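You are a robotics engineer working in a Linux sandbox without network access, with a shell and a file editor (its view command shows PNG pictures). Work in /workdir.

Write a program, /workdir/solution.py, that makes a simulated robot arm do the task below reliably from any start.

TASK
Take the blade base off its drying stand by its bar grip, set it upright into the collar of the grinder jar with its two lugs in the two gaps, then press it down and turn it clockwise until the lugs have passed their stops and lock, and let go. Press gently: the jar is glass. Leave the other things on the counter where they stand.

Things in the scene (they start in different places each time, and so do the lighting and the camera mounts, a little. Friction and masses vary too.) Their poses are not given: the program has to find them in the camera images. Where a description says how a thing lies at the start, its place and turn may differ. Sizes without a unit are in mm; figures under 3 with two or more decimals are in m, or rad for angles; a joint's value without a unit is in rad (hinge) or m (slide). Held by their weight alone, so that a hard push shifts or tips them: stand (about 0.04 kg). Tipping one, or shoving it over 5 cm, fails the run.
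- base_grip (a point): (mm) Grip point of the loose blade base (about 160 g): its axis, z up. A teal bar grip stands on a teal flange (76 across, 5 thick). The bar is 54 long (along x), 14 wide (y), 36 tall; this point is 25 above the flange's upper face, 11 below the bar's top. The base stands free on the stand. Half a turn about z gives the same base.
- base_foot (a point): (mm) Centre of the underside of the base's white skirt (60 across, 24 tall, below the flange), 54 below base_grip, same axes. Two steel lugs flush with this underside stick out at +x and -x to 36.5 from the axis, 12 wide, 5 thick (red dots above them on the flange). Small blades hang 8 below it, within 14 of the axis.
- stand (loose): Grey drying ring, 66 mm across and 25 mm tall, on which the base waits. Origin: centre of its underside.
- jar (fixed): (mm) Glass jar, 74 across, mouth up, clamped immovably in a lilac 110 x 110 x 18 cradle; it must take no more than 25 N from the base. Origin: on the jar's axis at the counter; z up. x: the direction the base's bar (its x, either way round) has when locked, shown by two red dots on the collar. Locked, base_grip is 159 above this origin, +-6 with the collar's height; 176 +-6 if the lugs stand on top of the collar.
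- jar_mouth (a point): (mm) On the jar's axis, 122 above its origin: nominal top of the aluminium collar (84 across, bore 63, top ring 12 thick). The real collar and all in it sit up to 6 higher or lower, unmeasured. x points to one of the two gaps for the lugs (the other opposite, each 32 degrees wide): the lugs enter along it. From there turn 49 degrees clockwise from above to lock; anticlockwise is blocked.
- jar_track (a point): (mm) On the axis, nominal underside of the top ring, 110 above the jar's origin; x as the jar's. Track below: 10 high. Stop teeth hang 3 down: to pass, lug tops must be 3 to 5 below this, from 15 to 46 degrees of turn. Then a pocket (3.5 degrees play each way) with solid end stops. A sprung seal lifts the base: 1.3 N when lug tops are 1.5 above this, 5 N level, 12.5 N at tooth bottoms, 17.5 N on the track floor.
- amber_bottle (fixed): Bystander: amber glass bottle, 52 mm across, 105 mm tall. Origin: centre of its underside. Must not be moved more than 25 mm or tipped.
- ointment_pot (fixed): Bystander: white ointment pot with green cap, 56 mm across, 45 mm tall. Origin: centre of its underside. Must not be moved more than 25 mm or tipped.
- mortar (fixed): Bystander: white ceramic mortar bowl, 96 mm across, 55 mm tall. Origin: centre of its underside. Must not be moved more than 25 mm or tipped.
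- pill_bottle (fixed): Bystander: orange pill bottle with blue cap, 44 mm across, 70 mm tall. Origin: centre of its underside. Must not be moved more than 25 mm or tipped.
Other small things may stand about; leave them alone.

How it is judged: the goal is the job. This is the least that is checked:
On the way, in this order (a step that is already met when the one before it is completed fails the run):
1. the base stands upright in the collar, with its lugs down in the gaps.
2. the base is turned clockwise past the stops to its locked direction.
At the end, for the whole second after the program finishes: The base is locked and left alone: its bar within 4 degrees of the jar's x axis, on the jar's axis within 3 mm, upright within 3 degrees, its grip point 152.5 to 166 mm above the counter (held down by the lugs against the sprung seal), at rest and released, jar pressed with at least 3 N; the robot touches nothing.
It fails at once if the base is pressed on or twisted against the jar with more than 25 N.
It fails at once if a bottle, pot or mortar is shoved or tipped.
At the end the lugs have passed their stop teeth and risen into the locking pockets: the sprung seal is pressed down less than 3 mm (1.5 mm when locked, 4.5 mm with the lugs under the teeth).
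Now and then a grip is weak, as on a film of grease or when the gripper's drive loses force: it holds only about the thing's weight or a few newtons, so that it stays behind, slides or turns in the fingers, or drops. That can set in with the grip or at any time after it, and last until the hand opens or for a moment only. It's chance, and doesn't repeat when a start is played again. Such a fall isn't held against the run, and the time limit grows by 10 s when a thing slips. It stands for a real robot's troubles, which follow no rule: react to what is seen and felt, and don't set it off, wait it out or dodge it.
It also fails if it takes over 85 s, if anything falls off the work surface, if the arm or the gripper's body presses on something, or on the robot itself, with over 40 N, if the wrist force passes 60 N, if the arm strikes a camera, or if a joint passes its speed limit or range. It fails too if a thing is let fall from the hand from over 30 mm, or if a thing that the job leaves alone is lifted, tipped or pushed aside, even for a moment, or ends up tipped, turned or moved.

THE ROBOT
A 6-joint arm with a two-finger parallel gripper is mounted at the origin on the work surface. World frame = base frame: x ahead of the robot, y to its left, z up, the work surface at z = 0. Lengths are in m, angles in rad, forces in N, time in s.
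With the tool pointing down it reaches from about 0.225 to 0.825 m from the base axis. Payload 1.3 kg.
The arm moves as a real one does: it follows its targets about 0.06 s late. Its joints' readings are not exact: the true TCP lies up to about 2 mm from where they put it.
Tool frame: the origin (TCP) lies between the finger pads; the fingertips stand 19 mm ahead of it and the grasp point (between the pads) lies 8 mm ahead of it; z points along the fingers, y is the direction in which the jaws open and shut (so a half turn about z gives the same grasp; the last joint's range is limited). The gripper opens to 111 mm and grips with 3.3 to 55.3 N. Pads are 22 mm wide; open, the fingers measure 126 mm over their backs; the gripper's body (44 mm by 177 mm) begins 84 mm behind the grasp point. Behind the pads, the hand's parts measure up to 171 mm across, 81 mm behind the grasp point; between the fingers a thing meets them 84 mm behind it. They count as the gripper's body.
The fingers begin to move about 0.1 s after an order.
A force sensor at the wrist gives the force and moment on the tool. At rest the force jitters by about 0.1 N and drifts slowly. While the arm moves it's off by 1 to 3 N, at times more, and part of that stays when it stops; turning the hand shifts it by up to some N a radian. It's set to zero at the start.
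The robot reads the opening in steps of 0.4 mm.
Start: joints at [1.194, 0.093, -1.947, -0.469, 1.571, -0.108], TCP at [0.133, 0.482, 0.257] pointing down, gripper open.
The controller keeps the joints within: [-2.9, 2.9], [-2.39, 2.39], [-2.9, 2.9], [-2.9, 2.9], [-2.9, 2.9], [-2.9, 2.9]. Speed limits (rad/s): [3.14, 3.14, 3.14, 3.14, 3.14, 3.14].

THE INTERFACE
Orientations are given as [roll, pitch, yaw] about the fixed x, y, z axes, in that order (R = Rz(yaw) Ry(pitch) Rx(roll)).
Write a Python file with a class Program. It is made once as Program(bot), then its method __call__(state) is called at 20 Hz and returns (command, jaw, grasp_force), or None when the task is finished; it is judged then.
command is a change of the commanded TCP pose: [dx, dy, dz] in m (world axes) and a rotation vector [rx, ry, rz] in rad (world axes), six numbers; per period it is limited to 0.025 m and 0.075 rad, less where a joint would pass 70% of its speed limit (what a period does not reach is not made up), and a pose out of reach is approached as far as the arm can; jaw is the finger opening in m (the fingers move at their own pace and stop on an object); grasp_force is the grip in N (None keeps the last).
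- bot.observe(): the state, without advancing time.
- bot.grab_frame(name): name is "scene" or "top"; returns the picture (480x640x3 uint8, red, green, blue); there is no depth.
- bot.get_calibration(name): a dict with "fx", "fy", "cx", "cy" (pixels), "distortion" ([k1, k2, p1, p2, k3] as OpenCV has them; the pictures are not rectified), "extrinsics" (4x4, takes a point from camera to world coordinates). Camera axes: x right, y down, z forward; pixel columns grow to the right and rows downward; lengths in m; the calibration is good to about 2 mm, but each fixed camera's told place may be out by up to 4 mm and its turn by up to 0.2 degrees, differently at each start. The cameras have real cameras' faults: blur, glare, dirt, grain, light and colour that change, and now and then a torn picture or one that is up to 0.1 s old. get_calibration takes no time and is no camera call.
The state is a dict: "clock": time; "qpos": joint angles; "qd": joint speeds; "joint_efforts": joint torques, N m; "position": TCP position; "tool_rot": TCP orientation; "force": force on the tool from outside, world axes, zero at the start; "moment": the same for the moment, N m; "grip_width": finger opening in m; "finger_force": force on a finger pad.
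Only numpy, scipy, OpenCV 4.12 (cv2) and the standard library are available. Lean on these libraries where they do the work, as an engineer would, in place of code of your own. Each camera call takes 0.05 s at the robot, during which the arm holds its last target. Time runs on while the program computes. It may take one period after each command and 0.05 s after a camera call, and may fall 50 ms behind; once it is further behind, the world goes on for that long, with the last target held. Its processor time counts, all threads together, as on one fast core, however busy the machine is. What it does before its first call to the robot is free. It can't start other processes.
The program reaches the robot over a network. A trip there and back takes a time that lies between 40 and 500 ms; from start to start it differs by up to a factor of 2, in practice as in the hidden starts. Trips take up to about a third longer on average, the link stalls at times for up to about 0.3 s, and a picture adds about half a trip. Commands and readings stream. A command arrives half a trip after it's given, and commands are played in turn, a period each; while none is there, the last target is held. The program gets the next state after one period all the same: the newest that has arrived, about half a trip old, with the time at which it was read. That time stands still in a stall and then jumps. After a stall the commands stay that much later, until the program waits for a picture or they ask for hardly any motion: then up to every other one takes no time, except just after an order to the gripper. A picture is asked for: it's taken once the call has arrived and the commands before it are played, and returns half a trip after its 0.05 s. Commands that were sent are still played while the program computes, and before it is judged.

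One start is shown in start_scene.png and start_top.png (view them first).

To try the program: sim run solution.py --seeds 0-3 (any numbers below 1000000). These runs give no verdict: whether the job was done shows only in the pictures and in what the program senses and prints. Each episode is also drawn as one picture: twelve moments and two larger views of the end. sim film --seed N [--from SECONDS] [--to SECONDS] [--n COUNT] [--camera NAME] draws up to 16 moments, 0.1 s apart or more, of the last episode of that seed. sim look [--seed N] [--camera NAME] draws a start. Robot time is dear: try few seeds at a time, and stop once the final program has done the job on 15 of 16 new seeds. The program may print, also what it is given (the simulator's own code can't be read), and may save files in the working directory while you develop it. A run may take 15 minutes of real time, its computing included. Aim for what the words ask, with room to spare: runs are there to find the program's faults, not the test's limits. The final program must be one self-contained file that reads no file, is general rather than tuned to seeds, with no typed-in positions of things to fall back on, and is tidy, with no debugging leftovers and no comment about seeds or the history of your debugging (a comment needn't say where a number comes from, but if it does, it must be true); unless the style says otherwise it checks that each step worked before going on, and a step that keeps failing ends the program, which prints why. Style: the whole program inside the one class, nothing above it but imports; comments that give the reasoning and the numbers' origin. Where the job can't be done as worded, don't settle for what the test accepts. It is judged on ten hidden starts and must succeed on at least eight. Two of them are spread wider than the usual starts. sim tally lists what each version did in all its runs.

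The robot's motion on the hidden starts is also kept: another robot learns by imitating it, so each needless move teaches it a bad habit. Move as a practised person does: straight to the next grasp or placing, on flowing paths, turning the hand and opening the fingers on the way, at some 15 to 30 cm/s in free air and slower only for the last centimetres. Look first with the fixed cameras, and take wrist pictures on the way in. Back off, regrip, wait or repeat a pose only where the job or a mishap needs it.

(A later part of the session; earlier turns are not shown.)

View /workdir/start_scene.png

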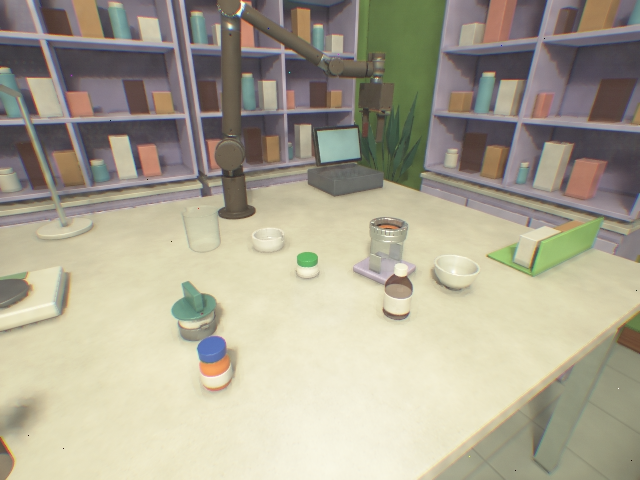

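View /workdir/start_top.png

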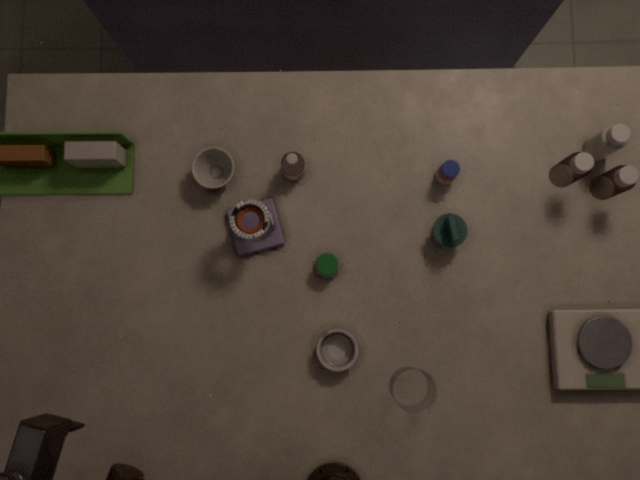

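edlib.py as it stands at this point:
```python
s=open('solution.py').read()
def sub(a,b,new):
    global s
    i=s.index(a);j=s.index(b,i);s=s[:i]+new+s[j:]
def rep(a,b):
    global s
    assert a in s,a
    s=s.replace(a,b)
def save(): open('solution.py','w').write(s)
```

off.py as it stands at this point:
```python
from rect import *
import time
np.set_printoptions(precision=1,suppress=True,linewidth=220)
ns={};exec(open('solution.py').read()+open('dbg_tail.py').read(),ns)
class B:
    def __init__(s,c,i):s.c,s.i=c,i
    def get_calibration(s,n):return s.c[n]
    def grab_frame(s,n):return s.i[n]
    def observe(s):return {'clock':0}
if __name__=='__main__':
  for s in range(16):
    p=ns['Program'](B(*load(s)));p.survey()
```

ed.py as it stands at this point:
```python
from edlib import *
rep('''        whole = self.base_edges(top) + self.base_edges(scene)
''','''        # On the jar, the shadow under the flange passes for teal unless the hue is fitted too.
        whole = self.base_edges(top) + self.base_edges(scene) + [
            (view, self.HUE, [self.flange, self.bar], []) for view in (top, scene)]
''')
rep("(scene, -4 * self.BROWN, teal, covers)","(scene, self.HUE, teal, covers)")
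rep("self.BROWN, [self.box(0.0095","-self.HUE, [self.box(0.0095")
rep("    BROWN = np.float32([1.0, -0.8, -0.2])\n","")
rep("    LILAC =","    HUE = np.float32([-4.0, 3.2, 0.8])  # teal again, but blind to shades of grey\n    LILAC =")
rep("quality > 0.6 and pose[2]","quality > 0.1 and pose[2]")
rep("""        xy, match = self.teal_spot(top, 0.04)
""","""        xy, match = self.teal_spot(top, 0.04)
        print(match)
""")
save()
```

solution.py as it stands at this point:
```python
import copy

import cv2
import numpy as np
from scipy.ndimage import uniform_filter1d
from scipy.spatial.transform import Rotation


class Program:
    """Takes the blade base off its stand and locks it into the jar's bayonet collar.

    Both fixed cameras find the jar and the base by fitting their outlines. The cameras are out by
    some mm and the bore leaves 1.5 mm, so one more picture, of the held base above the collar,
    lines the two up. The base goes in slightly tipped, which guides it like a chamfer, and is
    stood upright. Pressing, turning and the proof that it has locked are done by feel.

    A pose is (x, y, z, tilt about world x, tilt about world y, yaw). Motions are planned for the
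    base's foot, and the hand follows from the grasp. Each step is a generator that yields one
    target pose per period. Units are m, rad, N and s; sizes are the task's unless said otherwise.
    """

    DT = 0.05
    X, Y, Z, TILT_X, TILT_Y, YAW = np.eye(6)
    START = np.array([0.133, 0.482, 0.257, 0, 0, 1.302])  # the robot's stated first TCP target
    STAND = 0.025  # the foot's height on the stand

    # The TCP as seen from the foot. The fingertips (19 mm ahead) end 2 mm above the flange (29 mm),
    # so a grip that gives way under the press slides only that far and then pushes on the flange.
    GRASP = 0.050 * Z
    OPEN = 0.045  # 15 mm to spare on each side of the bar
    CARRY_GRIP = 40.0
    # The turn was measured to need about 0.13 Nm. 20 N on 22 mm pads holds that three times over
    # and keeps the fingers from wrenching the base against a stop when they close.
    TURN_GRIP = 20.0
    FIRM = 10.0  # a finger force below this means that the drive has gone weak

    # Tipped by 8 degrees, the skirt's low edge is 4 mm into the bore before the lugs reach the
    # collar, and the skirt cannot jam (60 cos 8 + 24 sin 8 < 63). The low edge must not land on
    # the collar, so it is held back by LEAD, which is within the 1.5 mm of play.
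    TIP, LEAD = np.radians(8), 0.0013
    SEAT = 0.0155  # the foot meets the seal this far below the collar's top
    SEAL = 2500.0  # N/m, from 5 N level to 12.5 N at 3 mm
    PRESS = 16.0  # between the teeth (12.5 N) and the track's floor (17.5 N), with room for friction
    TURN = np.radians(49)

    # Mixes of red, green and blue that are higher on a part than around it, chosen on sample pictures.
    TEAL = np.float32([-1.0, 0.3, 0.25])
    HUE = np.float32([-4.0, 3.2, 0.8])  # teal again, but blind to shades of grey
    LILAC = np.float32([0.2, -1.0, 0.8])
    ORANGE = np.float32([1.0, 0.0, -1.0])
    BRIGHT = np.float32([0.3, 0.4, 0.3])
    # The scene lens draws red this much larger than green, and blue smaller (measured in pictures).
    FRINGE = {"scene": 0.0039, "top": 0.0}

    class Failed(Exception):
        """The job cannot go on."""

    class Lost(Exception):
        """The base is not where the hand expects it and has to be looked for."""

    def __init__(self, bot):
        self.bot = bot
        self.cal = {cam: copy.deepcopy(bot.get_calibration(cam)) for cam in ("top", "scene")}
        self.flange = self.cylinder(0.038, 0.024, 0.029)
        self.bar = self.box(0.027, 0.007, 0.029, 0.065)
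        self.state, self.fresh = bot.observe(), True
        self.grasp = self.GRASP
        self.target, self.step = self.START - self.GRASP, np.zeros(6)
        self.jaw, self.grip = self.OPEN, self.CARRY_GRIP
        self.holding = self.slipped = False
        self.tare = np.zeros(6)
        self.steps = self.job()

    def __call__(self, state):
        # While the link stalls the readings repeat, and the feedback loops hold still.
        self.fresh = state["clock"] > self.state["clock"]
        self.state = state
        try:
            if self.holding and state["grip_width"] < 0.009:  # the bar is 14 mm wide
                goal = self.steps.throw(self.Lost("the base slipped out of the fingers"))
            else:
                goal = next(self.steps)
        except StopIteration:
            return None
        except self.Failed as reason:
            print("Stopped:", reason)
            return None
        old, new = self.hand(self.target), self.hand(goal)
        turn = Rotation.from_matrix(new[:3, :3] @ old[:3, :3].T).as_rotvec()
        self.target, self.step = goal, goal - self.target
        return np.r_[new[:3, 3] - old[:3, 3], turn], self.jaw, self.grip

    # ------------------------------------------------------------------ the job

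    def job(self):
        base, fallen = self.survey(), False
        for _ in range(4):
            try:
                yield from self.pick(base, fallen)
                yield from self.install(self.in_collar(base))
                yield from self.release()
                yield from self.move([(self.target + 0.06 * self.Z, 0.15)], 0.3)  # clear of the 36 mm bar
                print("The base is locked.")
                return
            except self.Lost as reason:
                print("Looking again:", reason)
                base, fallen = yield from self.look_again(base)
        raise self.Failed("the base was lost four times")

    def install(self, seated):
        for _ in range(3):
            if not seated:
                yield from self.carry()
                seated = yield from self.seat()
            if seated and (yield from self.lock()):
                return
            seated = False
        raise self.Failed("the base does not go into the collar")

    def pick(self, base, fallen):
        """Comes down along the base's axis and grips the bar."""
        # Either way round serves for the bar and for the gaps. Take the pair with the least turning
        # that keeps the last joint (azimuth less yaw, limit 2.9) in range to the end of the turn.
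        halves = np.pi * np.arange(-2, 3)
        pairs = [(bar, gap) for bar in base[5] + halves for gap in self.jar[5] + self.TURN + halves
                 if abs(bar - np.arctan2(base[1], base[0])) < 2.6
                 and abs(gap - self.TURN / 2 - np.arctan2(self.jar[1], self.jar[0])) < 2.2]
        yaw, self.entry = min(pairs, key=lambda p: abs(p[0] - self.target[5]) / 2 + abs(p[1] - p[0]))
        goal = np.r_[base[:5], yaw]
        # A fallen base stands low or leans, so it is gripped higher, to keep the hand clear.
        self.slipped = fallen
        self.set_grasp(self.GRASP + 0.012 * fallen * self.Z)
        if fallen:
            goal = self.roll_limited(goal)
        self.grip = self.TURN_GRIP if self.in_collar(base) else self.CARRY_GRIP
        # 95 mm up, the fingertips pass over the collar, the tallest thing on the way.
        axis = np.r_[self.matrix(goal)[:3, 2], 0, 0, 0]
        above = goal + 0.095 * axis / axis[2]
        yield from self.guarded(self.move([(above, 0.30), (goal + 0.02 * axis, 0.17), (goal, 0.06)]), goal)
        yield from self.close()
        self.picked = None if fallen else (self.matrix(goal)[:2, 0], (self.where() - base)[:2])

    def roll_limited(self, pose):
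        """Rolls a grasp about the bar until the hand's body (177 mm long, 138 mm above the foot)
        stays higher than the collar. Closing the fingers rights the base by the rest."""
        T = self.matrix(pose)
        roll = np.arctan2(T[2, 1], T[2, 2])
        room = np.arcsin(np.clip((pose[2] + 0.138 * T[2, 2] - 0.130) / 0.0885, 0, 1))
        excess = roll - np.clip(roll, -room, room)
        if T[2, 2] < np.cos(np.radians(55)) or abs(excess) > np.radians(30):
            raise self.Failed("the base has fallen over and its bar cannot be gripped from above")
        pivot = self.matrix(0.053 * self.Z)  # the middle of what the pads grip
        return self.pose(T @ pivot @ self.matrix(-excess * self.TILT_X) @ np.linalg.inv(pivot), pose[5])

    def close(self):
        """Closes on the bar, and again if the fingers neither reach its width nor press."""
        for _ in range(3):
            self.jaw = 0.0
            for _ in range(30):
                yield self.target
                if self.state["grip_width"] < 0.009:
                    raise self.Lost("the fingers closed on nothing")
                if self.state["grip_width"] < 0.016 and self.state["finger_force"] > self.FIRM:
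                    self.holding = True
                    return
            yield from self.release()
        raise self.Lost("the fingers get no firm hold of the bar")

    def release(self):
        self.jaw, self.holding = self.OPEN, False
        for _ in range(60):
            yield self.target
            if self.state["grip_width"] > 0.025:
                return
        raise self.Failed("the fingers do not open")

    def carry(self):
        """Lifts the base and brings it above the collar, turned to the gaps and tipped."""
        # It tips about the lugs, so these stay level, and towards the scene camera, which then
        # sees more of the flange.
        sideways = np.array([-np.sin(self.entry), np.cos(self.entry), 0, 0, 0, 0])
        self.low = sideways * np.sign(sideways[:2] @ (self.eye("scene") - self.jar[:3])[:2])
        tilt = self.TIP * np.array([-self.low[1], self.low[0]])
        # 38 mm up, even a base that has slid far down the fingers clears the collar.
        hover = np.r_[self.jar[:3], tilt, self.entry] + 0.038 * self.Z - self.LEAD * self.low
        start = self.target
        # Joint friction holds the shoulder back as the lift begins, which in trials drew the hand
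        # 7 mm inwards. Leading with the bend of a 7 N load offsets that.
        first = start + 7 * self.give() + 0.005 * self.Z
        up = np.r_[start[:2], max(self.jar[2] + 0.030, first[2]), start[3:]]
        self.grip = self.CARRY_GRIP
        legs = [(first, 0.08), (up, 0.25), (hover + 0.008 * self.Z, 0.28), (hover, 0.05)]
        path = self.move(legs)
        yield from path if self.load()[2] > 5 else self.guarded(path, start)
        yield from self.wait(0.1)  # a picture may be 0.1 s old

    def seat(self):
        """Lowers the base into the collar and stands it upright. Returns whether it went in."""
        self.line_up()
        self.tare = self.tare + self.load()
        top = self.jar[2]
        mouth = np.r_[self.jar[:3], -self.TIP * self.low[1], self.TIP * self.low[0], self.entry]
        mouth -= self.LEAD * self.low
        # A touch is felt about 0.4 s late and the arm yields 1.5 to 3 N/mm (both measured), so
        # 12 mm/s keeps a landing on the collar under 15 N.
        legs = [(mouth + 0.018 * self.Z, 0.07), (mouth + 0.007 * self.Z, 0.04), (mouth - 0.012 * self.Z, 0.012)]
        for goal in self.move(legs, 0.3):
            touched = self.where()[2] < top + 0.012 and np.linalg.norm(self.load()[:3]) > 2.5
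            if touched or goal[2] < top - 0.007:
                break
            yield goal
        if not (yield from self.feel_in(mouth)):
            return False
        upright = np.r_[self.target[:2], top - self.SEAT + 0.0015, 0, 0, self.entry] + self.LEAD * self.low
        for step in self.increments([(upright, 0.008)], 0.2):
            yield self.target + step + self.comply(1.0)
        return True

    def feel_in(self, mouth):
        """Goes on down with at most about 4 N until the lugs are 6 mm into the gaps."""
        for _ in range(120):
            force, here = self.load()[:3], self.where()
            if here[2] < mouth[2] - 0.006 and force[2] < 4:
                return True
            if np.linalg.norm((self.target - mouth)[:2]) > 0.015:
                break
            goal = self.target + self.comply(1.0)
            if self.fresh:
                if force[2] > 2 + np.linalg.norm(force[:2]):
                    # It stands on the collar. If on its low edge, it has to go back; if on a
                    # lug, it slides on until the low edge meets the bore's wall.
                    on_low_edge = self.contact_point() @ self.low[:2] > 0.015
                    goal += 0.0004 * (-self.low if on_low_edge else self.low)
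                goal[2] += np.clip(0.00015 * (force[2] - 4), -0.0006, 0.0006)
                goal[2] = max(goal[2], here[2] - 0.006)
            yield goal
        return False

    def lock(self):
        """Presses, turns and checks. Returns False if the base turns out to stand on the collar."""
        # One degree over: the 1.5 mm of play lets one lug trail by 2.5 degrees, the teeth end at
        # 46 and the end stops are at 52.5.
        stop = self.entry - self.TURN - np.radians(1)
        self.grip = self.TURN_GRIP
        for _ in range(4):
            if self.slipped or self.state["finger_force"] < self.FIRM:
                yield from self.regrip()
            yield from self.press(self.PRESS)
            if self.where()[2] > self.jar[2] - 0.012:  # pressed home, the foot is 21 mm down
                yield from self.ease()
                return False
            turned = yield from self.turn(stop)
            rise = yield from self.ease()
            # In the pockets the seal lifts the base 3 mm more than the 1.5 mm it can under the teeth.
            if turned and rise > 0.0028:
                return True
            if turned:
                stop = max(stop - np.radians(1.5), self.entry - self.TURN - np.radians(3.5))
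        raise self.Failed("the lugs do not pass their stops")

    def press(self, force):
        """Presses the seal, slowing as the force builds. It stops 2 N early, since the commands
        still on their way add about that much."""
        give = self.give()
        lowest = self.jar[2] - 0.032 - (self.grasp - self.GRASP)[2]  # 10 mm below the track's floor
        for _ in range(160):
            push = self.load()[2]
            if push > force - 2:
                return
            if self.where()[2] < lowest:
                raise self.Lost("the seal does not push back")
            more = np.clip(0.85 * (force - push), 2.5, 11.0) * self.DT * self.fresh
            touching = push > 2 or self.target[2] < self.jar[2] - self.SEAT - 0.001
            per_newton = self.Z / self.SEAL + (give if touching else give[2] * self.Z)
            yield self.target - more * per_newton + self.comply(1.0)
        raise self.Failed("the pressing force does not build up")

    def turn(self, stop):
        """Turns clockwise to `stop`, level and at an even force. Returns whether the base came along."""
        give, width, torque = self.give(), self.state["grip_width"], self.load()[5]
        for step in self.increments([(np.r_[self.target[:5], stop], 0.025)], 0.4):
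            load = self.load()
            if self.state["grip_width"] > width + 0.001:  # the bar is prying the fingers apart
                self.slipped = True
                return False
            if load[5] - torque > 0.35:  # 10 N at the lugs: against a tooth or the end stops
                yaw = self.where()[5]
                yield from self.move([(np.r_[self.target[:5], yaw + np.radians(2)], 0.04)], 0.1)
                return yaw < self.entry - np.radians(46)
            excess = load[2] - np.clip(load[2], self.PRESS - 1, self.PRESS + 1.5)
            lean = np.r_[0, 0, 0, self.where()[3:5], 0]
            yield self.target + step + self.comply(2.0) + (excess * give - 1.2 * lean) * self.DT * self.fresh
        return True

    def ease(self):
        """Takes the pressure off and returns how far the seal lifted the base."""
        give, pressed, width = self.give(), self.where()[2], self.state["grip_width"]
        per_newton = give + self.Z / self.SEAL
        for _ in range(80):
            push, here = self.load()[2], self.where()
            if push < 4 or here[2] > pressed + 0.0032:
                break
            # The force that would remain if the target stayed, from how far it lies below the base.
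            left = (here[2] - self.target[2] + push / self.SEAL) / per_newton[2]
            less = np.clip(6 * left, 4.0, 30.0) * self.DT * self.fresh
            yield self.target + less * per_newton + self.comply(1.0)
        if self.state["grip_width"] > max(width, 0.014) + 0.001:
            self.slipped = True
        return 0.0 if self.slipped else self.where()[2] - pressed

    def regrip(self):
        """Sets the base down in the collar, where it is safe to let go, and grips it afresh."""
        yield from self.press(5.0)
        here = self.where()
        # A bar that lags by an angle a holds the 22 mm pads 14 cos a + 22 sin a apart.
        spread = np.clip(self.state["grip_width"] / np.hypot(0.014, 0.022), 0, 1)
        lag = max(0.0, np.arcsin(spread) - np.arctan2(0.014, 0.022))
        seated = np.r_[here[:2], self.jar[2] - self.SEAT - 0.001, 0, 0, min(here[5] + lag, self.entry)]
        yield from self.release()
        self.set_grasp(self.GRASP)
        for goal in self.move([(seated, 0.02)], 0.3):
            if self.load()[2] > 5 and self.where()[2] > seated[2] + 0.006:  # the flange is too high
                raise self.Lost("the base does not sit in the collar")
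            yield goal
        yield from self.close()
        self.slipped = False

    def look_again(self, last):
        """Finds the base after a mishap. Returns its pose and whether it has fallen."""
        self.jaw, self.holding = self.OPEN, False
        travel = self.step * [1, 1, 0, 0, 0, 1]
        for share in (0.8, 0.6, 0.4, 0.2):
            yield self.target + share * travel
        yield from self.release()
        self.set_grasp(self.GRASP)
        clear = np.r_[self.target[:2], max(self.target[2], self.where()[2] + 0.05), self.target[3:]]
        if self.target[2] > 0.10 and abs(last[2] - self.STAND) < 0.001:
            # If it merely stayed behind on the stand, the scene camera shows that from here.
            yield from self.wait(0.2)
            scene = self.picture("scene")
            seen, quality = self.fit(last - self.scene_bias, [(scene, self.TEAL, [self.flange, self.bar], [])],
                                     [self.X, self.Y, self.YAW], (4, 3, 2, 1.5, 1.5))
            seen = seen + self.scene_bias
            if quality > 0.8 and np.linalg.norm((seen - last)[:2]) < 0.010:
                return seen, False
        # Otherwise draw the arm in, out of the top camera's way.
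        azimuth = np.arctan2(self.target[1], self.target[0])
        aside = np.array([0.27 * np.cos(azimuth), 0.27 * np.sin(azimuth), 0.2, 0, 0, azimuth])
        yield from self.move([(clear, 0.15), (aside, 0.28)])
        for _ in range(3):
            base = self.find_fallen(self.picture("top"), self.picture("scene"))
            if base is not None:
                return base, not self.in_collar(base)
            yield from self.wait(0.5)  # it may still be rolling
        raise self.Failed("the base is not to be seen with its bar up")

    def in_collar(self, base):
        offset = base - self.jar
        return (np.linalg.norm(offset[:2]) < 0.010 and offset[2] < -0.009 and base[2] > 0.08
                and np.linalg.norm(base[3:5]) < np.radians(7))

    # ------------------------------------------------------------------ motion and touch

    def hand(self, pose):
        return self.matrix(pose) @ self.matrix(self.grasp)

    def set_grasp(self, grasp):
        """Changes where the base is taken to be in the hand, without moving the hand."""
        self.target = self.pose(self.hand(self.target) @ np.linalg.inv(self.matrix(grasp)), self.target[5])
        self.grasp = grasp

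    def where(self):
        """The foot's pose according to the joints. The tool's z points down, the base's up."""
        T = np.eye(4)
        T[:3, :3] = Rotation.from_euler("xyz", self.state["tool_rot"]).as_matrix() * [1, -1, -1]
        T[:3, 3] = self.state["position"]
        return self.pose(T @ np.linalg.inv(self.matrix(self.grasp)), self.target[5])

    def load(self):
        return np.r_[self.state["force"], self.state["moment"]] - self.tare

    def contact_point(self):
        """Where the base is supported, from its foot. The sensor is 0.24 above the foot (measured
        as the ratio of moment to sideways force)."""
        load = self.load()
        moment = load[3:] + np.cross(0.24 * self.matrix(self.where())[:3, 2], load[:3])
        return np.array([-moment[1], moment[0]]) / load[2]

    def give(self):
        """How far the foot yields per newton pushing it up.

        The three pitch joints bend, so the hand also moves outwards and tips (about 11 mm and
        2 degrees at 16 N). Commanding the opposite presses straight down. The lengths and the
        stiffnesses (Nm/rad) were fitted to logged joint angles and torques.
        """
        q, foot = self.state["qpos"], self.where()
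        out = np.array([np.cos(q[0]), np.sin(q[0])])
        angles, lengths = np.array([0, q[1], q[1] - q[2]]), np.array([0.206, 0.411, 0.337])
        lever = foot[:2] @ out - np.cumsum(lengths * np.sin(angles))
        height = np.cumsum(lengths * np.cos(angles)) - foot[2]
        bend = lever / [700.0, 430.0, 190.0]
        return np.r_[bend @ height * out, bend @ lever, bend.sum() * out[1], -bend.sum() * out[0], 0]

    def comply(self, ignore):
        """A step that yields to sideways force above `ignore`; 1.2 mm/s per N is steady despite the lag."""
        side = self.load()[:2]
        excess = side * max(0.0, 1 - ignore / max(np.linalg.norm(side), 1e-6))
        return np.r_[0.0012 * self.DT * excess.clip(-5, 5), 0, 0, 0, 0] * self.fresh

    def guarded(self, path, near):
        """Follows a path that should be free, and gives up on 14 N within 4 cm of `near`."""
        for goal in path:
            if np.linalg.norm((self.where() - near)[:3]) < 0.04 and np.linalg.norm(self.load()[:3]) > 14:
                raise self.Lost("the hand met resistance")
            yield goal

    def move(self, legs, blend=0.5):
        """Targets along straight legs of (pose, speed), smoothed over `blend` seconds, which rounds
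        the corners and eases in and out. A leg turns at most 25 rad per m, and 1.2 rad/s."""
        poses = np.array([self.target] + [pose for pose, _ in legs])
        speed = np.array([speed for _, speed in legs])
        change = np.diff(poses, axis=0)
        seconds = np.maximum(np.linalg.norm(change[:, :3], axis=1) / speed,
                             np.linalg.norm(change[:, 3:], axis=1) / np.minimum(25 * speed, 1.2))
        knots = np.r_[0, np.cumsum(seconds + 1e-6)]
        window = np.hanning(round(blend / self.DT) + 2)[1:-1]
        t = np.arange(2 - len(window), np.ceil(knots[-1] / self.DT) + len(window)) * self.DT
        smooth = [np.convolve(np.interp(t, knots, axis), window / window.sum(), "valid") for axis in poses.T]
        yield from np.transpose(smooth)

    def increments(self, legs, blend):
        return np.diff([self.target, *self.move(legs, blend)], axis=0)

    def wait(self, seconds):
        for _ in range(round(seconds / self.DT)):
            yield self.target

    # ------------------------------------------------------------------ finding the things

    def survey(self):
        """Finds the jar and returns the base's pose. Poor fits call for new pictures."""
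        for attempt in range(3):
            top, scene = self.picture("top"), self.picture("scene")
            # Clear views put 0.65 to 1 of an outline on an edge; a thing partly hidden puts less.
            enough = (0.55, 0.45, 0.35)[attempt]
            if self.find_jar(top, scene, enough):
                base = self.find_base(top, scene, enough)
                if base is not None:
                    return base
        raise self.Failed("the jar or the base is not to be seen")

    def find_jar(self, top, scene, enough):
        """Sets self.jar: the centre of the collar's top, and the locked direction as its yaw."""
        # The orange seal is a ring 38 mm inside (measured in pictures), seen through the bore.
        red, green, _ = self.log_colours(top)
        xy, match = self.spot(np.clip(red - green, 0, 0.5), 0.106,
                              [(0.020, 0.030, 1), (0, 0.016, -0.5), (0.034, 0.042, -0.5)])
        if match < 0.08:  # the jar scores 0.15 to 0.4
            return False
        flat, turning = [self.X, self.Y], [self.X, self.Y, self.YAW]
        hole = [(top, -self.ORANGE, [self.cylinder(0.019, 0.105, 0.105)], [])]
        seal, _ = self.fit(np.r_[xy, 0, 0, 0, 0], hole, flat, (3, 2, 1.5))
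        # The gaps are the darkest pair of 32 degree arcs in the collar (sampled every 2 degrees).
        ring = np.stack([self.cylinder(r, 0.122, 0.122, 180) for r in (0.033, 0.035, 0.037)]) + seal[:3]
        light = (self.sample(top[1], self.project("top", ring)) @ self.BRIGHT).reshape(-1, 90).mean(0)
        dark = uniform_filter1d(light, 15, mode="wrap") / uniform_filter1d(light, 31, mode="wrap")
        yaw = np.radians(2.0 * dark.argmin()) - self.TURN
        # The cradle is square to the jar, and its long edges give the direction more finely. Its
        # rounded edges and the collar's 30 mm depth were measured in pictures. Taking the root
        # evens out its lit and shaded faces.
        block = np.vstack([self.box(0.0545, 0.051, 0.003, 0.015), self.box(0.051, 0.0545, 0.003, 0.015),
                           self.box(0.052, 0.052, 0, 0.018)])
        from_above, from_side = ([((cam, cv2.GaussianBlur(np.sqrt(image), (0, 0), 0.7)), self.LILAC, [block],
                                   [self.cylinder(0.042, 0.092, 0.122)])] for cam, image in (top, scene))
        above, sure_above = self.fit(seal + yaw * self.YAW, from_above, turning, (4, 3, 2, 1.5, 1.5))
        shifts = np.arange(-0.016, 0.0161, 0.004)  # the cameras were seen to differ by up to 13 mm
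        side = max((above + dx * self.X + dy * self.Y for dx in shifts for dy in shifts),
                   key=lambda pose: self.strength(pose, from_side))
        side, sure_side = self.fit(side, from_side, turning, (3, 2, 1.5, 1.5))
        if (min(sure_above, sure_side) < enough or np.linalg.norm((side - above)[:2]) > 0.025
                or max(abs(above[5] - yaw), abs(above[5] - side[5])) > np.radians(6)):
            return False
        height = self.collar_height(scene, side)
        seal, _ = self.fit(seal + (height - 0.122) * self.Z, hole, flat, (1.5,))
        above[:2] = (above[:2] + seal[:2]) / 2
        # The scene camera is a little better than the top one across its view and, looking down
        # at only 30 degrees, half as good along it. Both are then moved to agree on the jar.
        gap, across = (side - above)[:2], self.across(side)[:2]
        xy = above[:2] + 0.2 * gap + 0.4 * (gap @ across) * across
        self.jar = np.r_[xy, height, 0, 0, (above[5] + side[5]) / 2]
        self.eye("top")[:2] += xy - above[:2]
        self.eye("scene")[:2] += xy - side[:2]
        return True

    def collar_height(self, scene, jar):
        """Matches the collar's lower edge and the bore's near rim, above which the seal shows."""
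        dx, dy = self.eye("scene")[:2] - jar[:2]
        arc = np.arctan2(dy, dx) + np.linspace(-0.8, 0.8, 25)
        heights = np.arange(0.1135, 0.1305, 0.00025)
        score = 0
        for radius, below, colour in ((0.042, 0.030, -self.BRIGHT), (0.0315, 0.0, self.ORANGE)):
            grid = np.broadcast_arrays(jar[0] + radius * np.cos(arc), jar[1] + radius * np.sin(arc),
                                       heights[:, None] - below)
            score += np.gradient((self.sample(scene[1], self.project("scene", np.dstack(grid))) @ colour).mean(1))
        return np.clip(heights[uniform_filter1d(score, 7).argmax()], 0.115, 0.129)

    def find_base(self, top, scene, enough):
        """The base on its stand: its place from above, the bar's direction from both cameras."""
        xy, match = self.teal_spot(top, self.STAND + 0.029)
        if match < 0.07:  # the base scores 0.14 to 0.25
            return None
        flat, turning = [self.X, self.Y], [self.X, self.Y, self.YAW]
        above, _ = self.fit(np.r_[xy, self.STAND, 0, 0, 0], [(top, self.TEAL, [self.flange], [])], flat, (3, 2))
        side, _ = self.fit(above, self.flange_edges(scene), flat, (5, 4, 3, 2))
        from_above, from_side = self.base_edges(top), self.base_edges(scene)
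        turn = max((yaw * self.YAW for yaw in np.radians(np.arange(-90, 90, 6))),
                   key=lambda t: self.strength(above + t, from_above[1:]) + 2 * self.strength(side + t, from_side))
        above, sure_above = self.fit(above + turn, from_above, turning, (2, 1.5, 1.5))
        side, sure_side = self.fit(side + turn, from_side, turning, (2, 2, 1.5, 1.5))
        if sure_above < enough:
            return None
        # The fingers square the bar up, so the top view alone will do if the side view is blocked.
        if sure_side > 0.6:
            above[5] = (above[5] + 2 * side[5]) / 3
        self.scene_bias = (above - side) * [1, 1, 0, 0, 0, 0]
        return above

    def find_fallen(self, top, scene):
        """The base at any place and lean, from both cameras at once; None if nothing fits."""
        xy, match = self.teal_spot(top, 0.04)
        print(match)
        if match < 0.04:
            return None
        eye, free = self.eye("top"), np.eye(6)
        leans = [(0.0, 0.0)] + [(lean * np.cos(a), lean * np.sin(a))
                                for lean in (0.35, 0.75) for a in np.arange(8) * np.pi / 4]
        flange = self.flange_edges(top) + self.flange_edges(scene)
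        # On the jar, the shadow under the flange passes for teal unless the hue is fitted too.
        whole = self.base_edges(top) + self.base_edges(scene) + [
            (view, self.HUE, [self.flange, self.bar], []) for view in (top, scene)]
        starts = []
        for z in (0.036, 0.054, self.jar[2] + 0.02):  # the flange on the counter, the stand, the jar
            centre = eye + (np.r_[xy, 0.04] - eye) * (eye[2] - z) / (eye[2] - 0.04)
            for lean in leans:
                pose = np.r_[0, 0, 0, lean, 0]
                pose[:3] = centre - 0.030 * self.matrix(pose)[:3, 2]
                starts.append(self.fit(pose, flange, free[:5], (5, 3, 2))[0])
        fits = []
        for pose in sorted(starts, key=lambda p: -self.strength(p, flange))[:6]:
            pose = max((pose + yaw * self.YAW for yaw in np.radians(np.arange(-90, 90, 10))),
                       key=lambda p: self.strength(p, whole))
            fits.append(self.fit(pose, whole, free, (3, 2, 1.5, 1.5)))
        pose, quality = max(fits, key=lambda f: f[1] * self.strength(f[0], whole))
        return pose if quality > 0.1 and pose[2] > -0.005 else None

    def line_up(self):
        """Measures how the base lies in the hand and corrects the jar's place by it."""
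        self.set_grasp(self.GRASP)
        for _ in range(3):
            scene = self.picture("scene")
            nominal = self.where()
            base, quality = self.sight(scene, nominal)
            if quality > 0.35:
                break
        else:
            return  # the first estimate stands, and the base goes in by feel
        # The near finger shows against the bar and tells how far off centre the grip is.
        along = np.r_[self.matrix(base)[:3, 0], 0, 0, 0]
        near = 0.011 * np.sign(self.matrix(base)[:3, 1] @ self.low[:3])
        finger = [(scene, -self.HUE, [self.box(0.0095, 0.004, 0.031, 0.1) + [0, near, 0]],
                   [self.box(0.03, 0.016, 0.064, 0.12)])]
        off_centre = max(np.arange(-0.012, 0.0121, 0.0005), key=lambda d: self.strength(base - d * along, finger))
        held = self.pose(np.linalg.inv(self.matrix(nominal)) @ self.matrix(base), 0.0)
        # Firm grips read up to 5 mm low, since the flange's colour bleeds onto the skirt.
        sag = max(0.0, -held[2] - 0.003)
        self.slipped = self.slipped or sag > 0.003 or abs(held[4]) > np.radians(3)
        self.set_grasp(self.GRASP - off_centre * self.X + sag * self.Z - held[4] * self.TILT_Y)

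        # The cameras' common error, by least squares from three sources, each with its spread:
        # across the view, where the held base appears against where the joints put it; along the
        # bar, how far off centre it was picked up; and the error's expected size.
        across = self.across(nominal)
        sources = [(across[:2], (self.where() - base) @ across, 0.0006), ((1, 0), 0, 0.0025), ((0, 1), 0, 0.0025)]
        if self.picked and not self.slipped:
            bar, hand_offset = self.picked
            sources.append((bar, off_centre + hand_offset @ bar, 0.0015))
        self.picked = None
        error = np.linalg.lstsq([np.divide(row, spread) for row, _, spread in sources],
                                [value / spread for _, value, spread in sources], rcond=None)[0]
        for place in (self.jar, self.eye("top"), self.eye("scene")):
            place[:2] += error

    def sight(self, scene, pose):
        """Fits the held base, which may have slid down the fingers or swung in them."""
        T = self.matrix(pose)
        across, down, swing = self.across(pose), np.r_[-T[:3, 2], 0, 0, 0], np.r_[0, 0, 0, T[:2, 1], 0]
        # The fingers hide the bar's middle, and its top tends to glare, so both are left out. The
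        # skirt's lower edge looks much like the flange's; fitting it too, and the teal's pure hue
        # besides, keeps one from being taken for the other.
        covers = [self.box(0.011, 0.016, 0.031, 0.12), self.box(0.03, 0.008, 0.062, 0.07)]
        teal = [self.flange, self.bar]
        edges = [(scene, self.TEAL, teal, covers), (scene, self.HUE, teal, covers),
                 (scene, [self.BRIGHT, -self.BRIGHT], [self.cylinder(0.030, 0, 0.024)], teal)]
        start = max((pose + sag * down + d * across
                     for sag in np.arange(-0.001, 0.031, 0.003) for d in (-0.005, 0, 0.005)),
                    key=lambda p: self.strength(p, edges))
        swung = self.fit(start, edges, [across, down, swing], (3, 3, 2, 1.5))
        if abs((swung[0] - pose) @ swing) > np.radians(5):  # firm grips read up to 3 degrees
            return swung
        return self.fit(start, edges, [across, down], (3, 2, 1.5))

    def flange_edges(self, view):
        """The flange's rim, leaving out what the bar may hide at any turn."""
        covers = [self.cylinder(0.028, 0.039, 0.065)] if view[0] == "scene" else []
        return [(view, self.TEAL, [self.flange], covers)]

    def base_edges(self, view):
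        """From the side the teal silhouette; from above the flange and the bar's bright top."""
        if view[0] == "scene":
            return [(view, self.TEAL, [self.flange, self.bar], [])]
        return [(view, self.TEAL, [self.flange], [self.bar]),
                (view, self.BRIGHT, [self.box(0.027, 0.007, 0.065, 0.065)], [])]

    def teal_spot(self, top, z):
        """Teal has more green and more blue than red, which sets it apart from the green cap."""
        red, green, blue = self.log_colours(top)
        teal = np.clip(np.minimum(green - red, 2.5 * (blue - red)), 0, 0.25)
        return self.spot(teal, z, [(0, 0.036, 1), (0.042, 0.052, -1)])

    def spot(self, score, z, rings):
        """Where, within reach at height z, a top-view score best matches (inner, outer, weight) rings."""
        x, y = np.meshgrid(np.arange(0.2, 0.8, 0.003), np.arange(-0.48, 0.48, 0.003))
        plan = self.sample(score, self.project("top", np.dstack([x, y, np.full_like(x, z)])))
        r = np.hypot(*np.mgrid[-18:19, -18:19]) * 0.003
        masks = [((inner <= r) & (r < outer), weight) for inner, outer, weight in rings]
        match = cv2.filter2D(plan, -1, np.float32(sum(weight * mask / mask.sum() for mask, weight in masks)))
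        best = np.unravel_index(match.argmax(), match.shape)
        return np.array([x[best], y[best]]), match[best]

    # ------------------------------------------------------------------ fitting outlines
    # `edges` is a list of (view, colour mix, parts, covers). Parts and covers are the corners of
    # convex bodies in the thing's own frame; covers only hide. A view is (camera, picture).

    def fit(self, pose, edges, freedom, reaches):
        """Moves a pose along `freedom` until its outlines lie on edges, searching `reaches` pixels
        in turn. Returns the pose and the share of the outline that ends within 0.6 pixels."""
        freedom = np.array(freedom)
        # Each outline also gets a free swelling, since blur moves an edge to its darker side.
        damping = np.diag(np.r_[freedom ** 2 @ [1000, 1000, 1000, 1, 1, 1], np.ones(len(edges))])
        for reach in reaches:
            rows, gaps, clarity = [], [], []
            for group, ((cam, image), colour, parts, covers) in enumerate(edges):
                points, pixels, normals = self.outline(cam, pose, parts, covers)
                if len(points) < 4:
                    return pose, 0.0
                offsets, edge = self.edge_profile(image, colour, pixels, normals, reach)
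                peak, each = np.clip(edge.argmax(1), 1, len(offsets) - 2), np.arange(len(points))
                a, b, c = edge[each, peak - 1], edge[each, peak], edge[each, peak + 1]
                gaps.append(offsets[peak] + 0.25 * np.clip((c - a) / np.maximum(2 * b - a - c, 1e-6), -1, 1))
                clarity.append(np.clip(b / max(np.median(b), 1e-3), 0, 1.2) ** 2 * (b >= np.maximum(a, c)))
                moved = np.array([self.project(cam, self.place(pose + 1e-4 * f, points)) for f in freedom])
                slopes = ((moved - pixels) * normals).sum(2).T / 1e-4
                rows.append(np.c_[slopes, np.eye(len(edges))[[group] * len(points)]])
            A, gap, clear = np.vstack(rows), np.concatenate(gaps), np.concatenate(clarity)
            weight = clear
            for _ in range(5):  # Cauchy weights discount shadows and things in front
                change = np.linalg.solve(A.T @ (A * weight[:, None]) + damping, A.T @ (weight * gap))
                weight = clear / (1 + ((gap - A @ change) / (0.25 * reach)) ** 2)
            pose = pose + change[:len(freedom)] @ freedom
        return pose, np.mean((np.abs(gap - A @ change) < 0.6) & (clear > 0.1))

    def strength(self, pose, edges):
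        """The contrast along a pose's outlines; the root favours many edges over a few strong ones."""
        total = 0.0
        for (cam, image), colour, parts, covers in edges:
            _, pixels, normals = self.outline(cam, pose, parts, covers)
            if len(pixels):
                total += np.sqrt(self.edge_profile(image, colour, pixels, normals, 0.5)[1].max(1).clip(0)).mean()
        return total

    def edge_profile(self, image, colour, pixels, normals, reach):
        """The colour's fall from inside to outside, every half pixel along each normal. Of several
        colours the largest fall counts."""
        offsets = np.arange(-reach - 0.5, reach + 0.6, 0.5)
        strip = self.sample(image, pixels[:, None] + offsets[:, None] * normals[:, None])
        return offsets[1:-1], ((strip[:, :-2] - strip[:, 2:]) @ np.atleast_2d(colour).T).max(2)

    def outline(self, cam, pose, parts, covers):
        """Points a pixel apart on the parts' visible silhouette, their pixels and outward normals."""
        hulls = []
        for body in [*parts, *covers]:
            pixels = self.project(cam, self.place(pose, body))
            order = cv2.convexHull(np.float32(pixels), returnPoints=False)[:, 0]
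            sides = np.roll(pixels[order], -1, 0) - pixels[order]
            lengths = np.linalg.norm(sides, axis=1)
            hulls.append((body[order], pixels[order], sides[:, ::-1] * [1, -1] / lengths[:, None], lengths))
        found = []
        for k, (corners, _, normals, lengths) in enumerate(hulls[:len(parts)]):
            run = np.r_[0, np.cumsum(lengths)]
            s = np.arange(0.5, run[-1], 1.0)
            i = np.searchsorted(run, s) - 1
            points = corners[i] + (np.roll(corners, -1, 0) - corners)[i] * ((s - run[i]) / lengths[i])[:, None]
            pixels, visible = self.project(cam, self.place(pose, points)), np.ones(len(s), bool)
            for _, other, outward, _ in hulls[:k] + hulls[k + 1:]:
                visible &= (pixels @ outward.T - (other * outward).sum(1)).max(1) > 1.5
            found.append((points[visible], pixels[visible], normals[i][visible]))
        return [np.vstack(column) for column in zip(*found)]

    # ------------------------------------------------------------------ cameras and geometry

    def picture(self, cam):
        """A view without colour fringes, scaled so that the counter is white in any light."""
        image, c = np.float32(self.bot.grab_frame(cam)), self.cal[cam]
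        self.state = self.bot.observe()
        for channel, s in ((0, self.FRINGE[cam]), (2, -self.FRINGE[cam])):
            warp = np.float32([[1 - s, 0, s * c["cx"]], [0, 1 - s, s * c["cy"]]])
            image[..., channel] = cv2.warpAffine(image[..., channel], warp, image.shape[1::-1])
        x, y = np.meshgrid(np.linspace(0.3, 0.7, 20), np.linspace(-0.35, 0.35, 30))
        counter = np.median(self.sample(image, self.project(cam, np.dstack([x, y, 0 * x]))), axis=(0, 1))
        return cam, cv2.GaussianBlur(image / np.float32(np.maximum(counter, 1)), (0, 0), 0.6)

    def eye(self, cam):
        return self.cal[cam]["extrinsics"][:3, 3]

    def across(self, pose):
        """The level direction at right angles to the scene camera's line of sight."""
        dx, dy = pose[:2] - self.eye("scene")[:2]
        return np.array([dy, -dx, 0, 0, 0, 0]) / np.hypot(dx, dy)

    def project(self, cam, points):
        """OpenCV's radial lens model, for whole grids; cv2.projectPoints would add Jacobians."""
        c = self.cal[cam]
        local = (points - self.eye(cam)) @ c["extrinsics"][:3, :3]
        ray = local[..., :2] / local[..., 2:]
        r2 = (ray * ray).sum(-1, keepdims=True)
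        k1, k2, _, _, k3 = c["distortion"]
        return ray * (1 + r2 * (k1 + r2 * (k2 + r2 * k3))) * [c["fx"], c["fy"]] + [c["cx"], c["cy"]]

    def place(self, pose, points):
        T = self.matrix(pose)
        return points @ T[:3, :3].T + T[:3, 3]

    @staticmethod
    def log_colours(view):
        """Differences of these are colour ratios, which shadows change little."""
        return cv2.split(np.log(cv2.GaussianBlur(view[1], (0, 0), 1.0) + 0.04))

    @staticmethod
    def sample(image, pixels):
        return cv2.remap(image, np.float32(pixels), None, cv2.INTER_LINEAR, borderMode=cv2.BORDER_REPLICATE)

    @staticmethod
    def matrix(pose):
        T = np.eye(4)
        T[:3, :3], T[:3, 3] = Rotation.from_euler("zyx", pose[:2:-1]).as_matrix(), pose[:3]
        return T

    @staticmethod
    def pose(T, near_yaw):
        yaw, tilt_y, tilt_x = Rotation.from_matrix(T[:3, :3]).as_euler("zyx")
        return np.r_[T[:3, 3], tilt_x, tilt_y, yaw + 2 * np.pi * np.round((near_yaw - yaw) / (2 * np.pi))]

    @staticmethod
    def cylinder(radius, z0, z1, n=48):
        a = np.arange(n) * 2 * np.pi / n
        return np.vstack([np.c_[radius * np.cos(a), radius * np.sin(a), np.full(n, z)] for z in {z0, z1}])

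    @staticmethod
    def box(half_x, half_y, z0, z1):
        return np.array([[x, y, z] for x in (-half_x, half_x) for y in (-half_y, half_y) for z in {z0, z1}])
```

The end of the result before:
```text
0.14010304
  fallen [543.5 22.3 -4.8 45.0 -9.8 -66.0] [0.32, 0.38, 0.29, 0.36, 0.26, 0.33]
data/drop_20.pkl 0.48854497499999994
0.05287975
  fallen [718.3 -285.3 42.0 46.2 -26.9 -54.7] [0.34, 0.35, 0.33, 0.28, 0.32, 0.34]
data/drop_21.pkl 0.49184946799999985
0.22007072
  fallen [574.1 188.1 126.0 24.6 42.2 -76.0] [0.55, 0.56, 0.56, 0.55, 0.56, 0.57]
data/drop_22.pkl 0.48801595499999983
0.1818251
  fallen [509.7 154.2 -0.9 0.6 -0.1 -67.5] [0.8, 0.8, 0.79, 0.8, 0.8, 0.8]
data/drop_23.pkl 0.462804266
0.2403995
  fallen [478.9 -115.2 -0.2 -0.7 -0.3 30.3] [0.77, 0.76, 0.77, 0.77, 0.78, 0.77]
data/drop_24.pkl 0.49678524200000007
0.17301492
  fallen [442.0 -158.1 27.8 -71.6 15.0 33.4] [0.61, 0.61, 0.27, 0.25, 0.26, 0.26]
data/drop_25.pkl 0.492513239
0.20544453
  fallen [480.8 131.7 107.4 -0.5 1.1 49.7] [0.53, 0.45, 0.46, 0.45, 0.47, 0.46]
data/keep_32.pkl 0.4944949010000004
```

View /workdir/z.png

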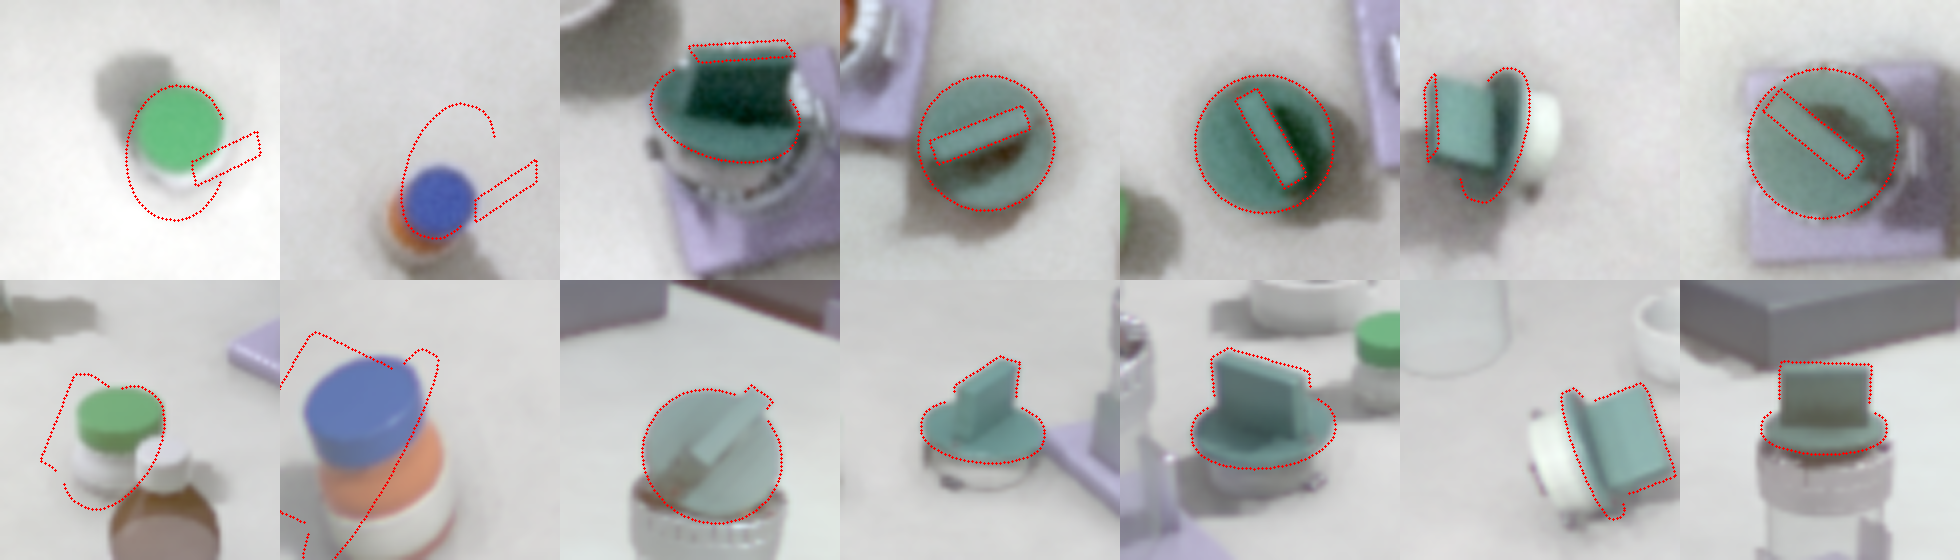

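```bash
cd /workdir; cat > ed.py <<'E'
from edlib import *
rep("        print(match)\n","")
rep("        return pose if quality > 0.1 and pose[2] > -0.005 else None","        return pose if quality > 0.44 and pose[2] > -0.005 else None  # other things scored up to 0.38")
sub("    def teal_spot","    def spot",'''    def teal_spot(self, top, z):
        """Teal has more green and more blue than red. The green cap has far more green than blue,
        and is too small to fill the flange's outer ring."""
        red, green, blue = self.log_colours(top)
        teal = np.clip(np.min([green - red, 2.5 * (blue - red), 0.65 - (green - blue)], axis=0), 0, 0.25)
        return self.spot(teal, z, [(0, 0.028, 0.5), (0.028, 0.036, 0.5), (0.042, 0.052, -1)])

''')
save()
E
python3 ed.py
seq 100 199 | xargs -P1 -I{} sh -c 'p=$(sim look --seed {} --camera top | cut -d" " -f2); mv $p looks/top_{}.png'
cat > mar.py <<'E'
from off import *
import cv2,glob,io,contextlib
c,_=load(2);res=[]
F=cv2.filter2D;rec=[]
def f(*a):r=F(*a);rec.append(r);return r
cv2.filter2D=f
def two(t):
    a=np.unravel_index(t.argmax(),t.shape);m=t.max();t=t.copy();t[max(a[0]-18,0):a[0]+18,max(a[1]-18,0):a[1]+18]=0;return m,t.max()
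for fn in sorted(glob.glob('looks/top_*.png')):
    with contextlib.redirect_stdout(io.StringIO()):p=ns['Program'](B(c,{'top':cv2.imread(fn)[...,::-1]}))
    top=p.picture('top');rec.clear();xy,_=p.teal_spot(top,.054);r,g,_=p.log_colours(top);j,_=p.spot(np.clip(r-g,0,.5),.106,[(0.020, 0.030, 1), (0, 0.016, -0.5), (0.034, 0.042, -0.5)])
    res.append((fn,*two(rec[0]),*two(rec[1]),*xy,*j))
A=np.array([r[1:] for r in res]);np.set_printoptions(precision=3)
print(len(A),A.min(0),A.max(0),sep='\n')
for k in(0,2):
    for i in np.argsort(A[:,k]/A[:,k+1])[:5]:print(res[i][0],A[i])
E
python3 mar.py
```

```text
124
[ 0.028  0.016  0.154  0.031  0.386 -0.297  0.392 -0.333]
[0.247 0.128 0.427 0.144 0.749 0.273 0.689 0.294]
looks/top_148.png [ 0.028  0.027  0.398  0.079  0.749 -0.117  0.617  0.039]
looks/top_115.png [ 0.168  0.118  0.395  0.103  0.662  0.093  0.392 -0.258]
looks/top_110.png [ 0.029  0.017  0.397  0.068  0.434 -0.297  0.518  0.105]
looks/top_198.png [ 0.243  0.128  0.338  0.101  0.635  0.186  0.602 -0.078]
looks/top_194.png [ 0.241  0.126  0.374  0.086  0.632  0.24   0.494 -0.057]
looks/top_0.png [ 0.242  0.071  0.154  0.1    0.533 -0.21   0.542  0.09 ]
looks/top_158.png [ 0.234  0.054  0.224  0.111  0.632 -0.057  0.668  0.21 ]
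looks/top_179.png [ 0.191  0.036  0.246  0.099  0.566 -0.201  0.455  0.282]
looks/top_188.png [ 0.242  0.063  0.387  0.144  0.419  0.156  0.506 -0.102]
looks/top_171.png [ 0.238  0.087  0.365  0.127  0.551  0.123  0.671 -0.207]
```

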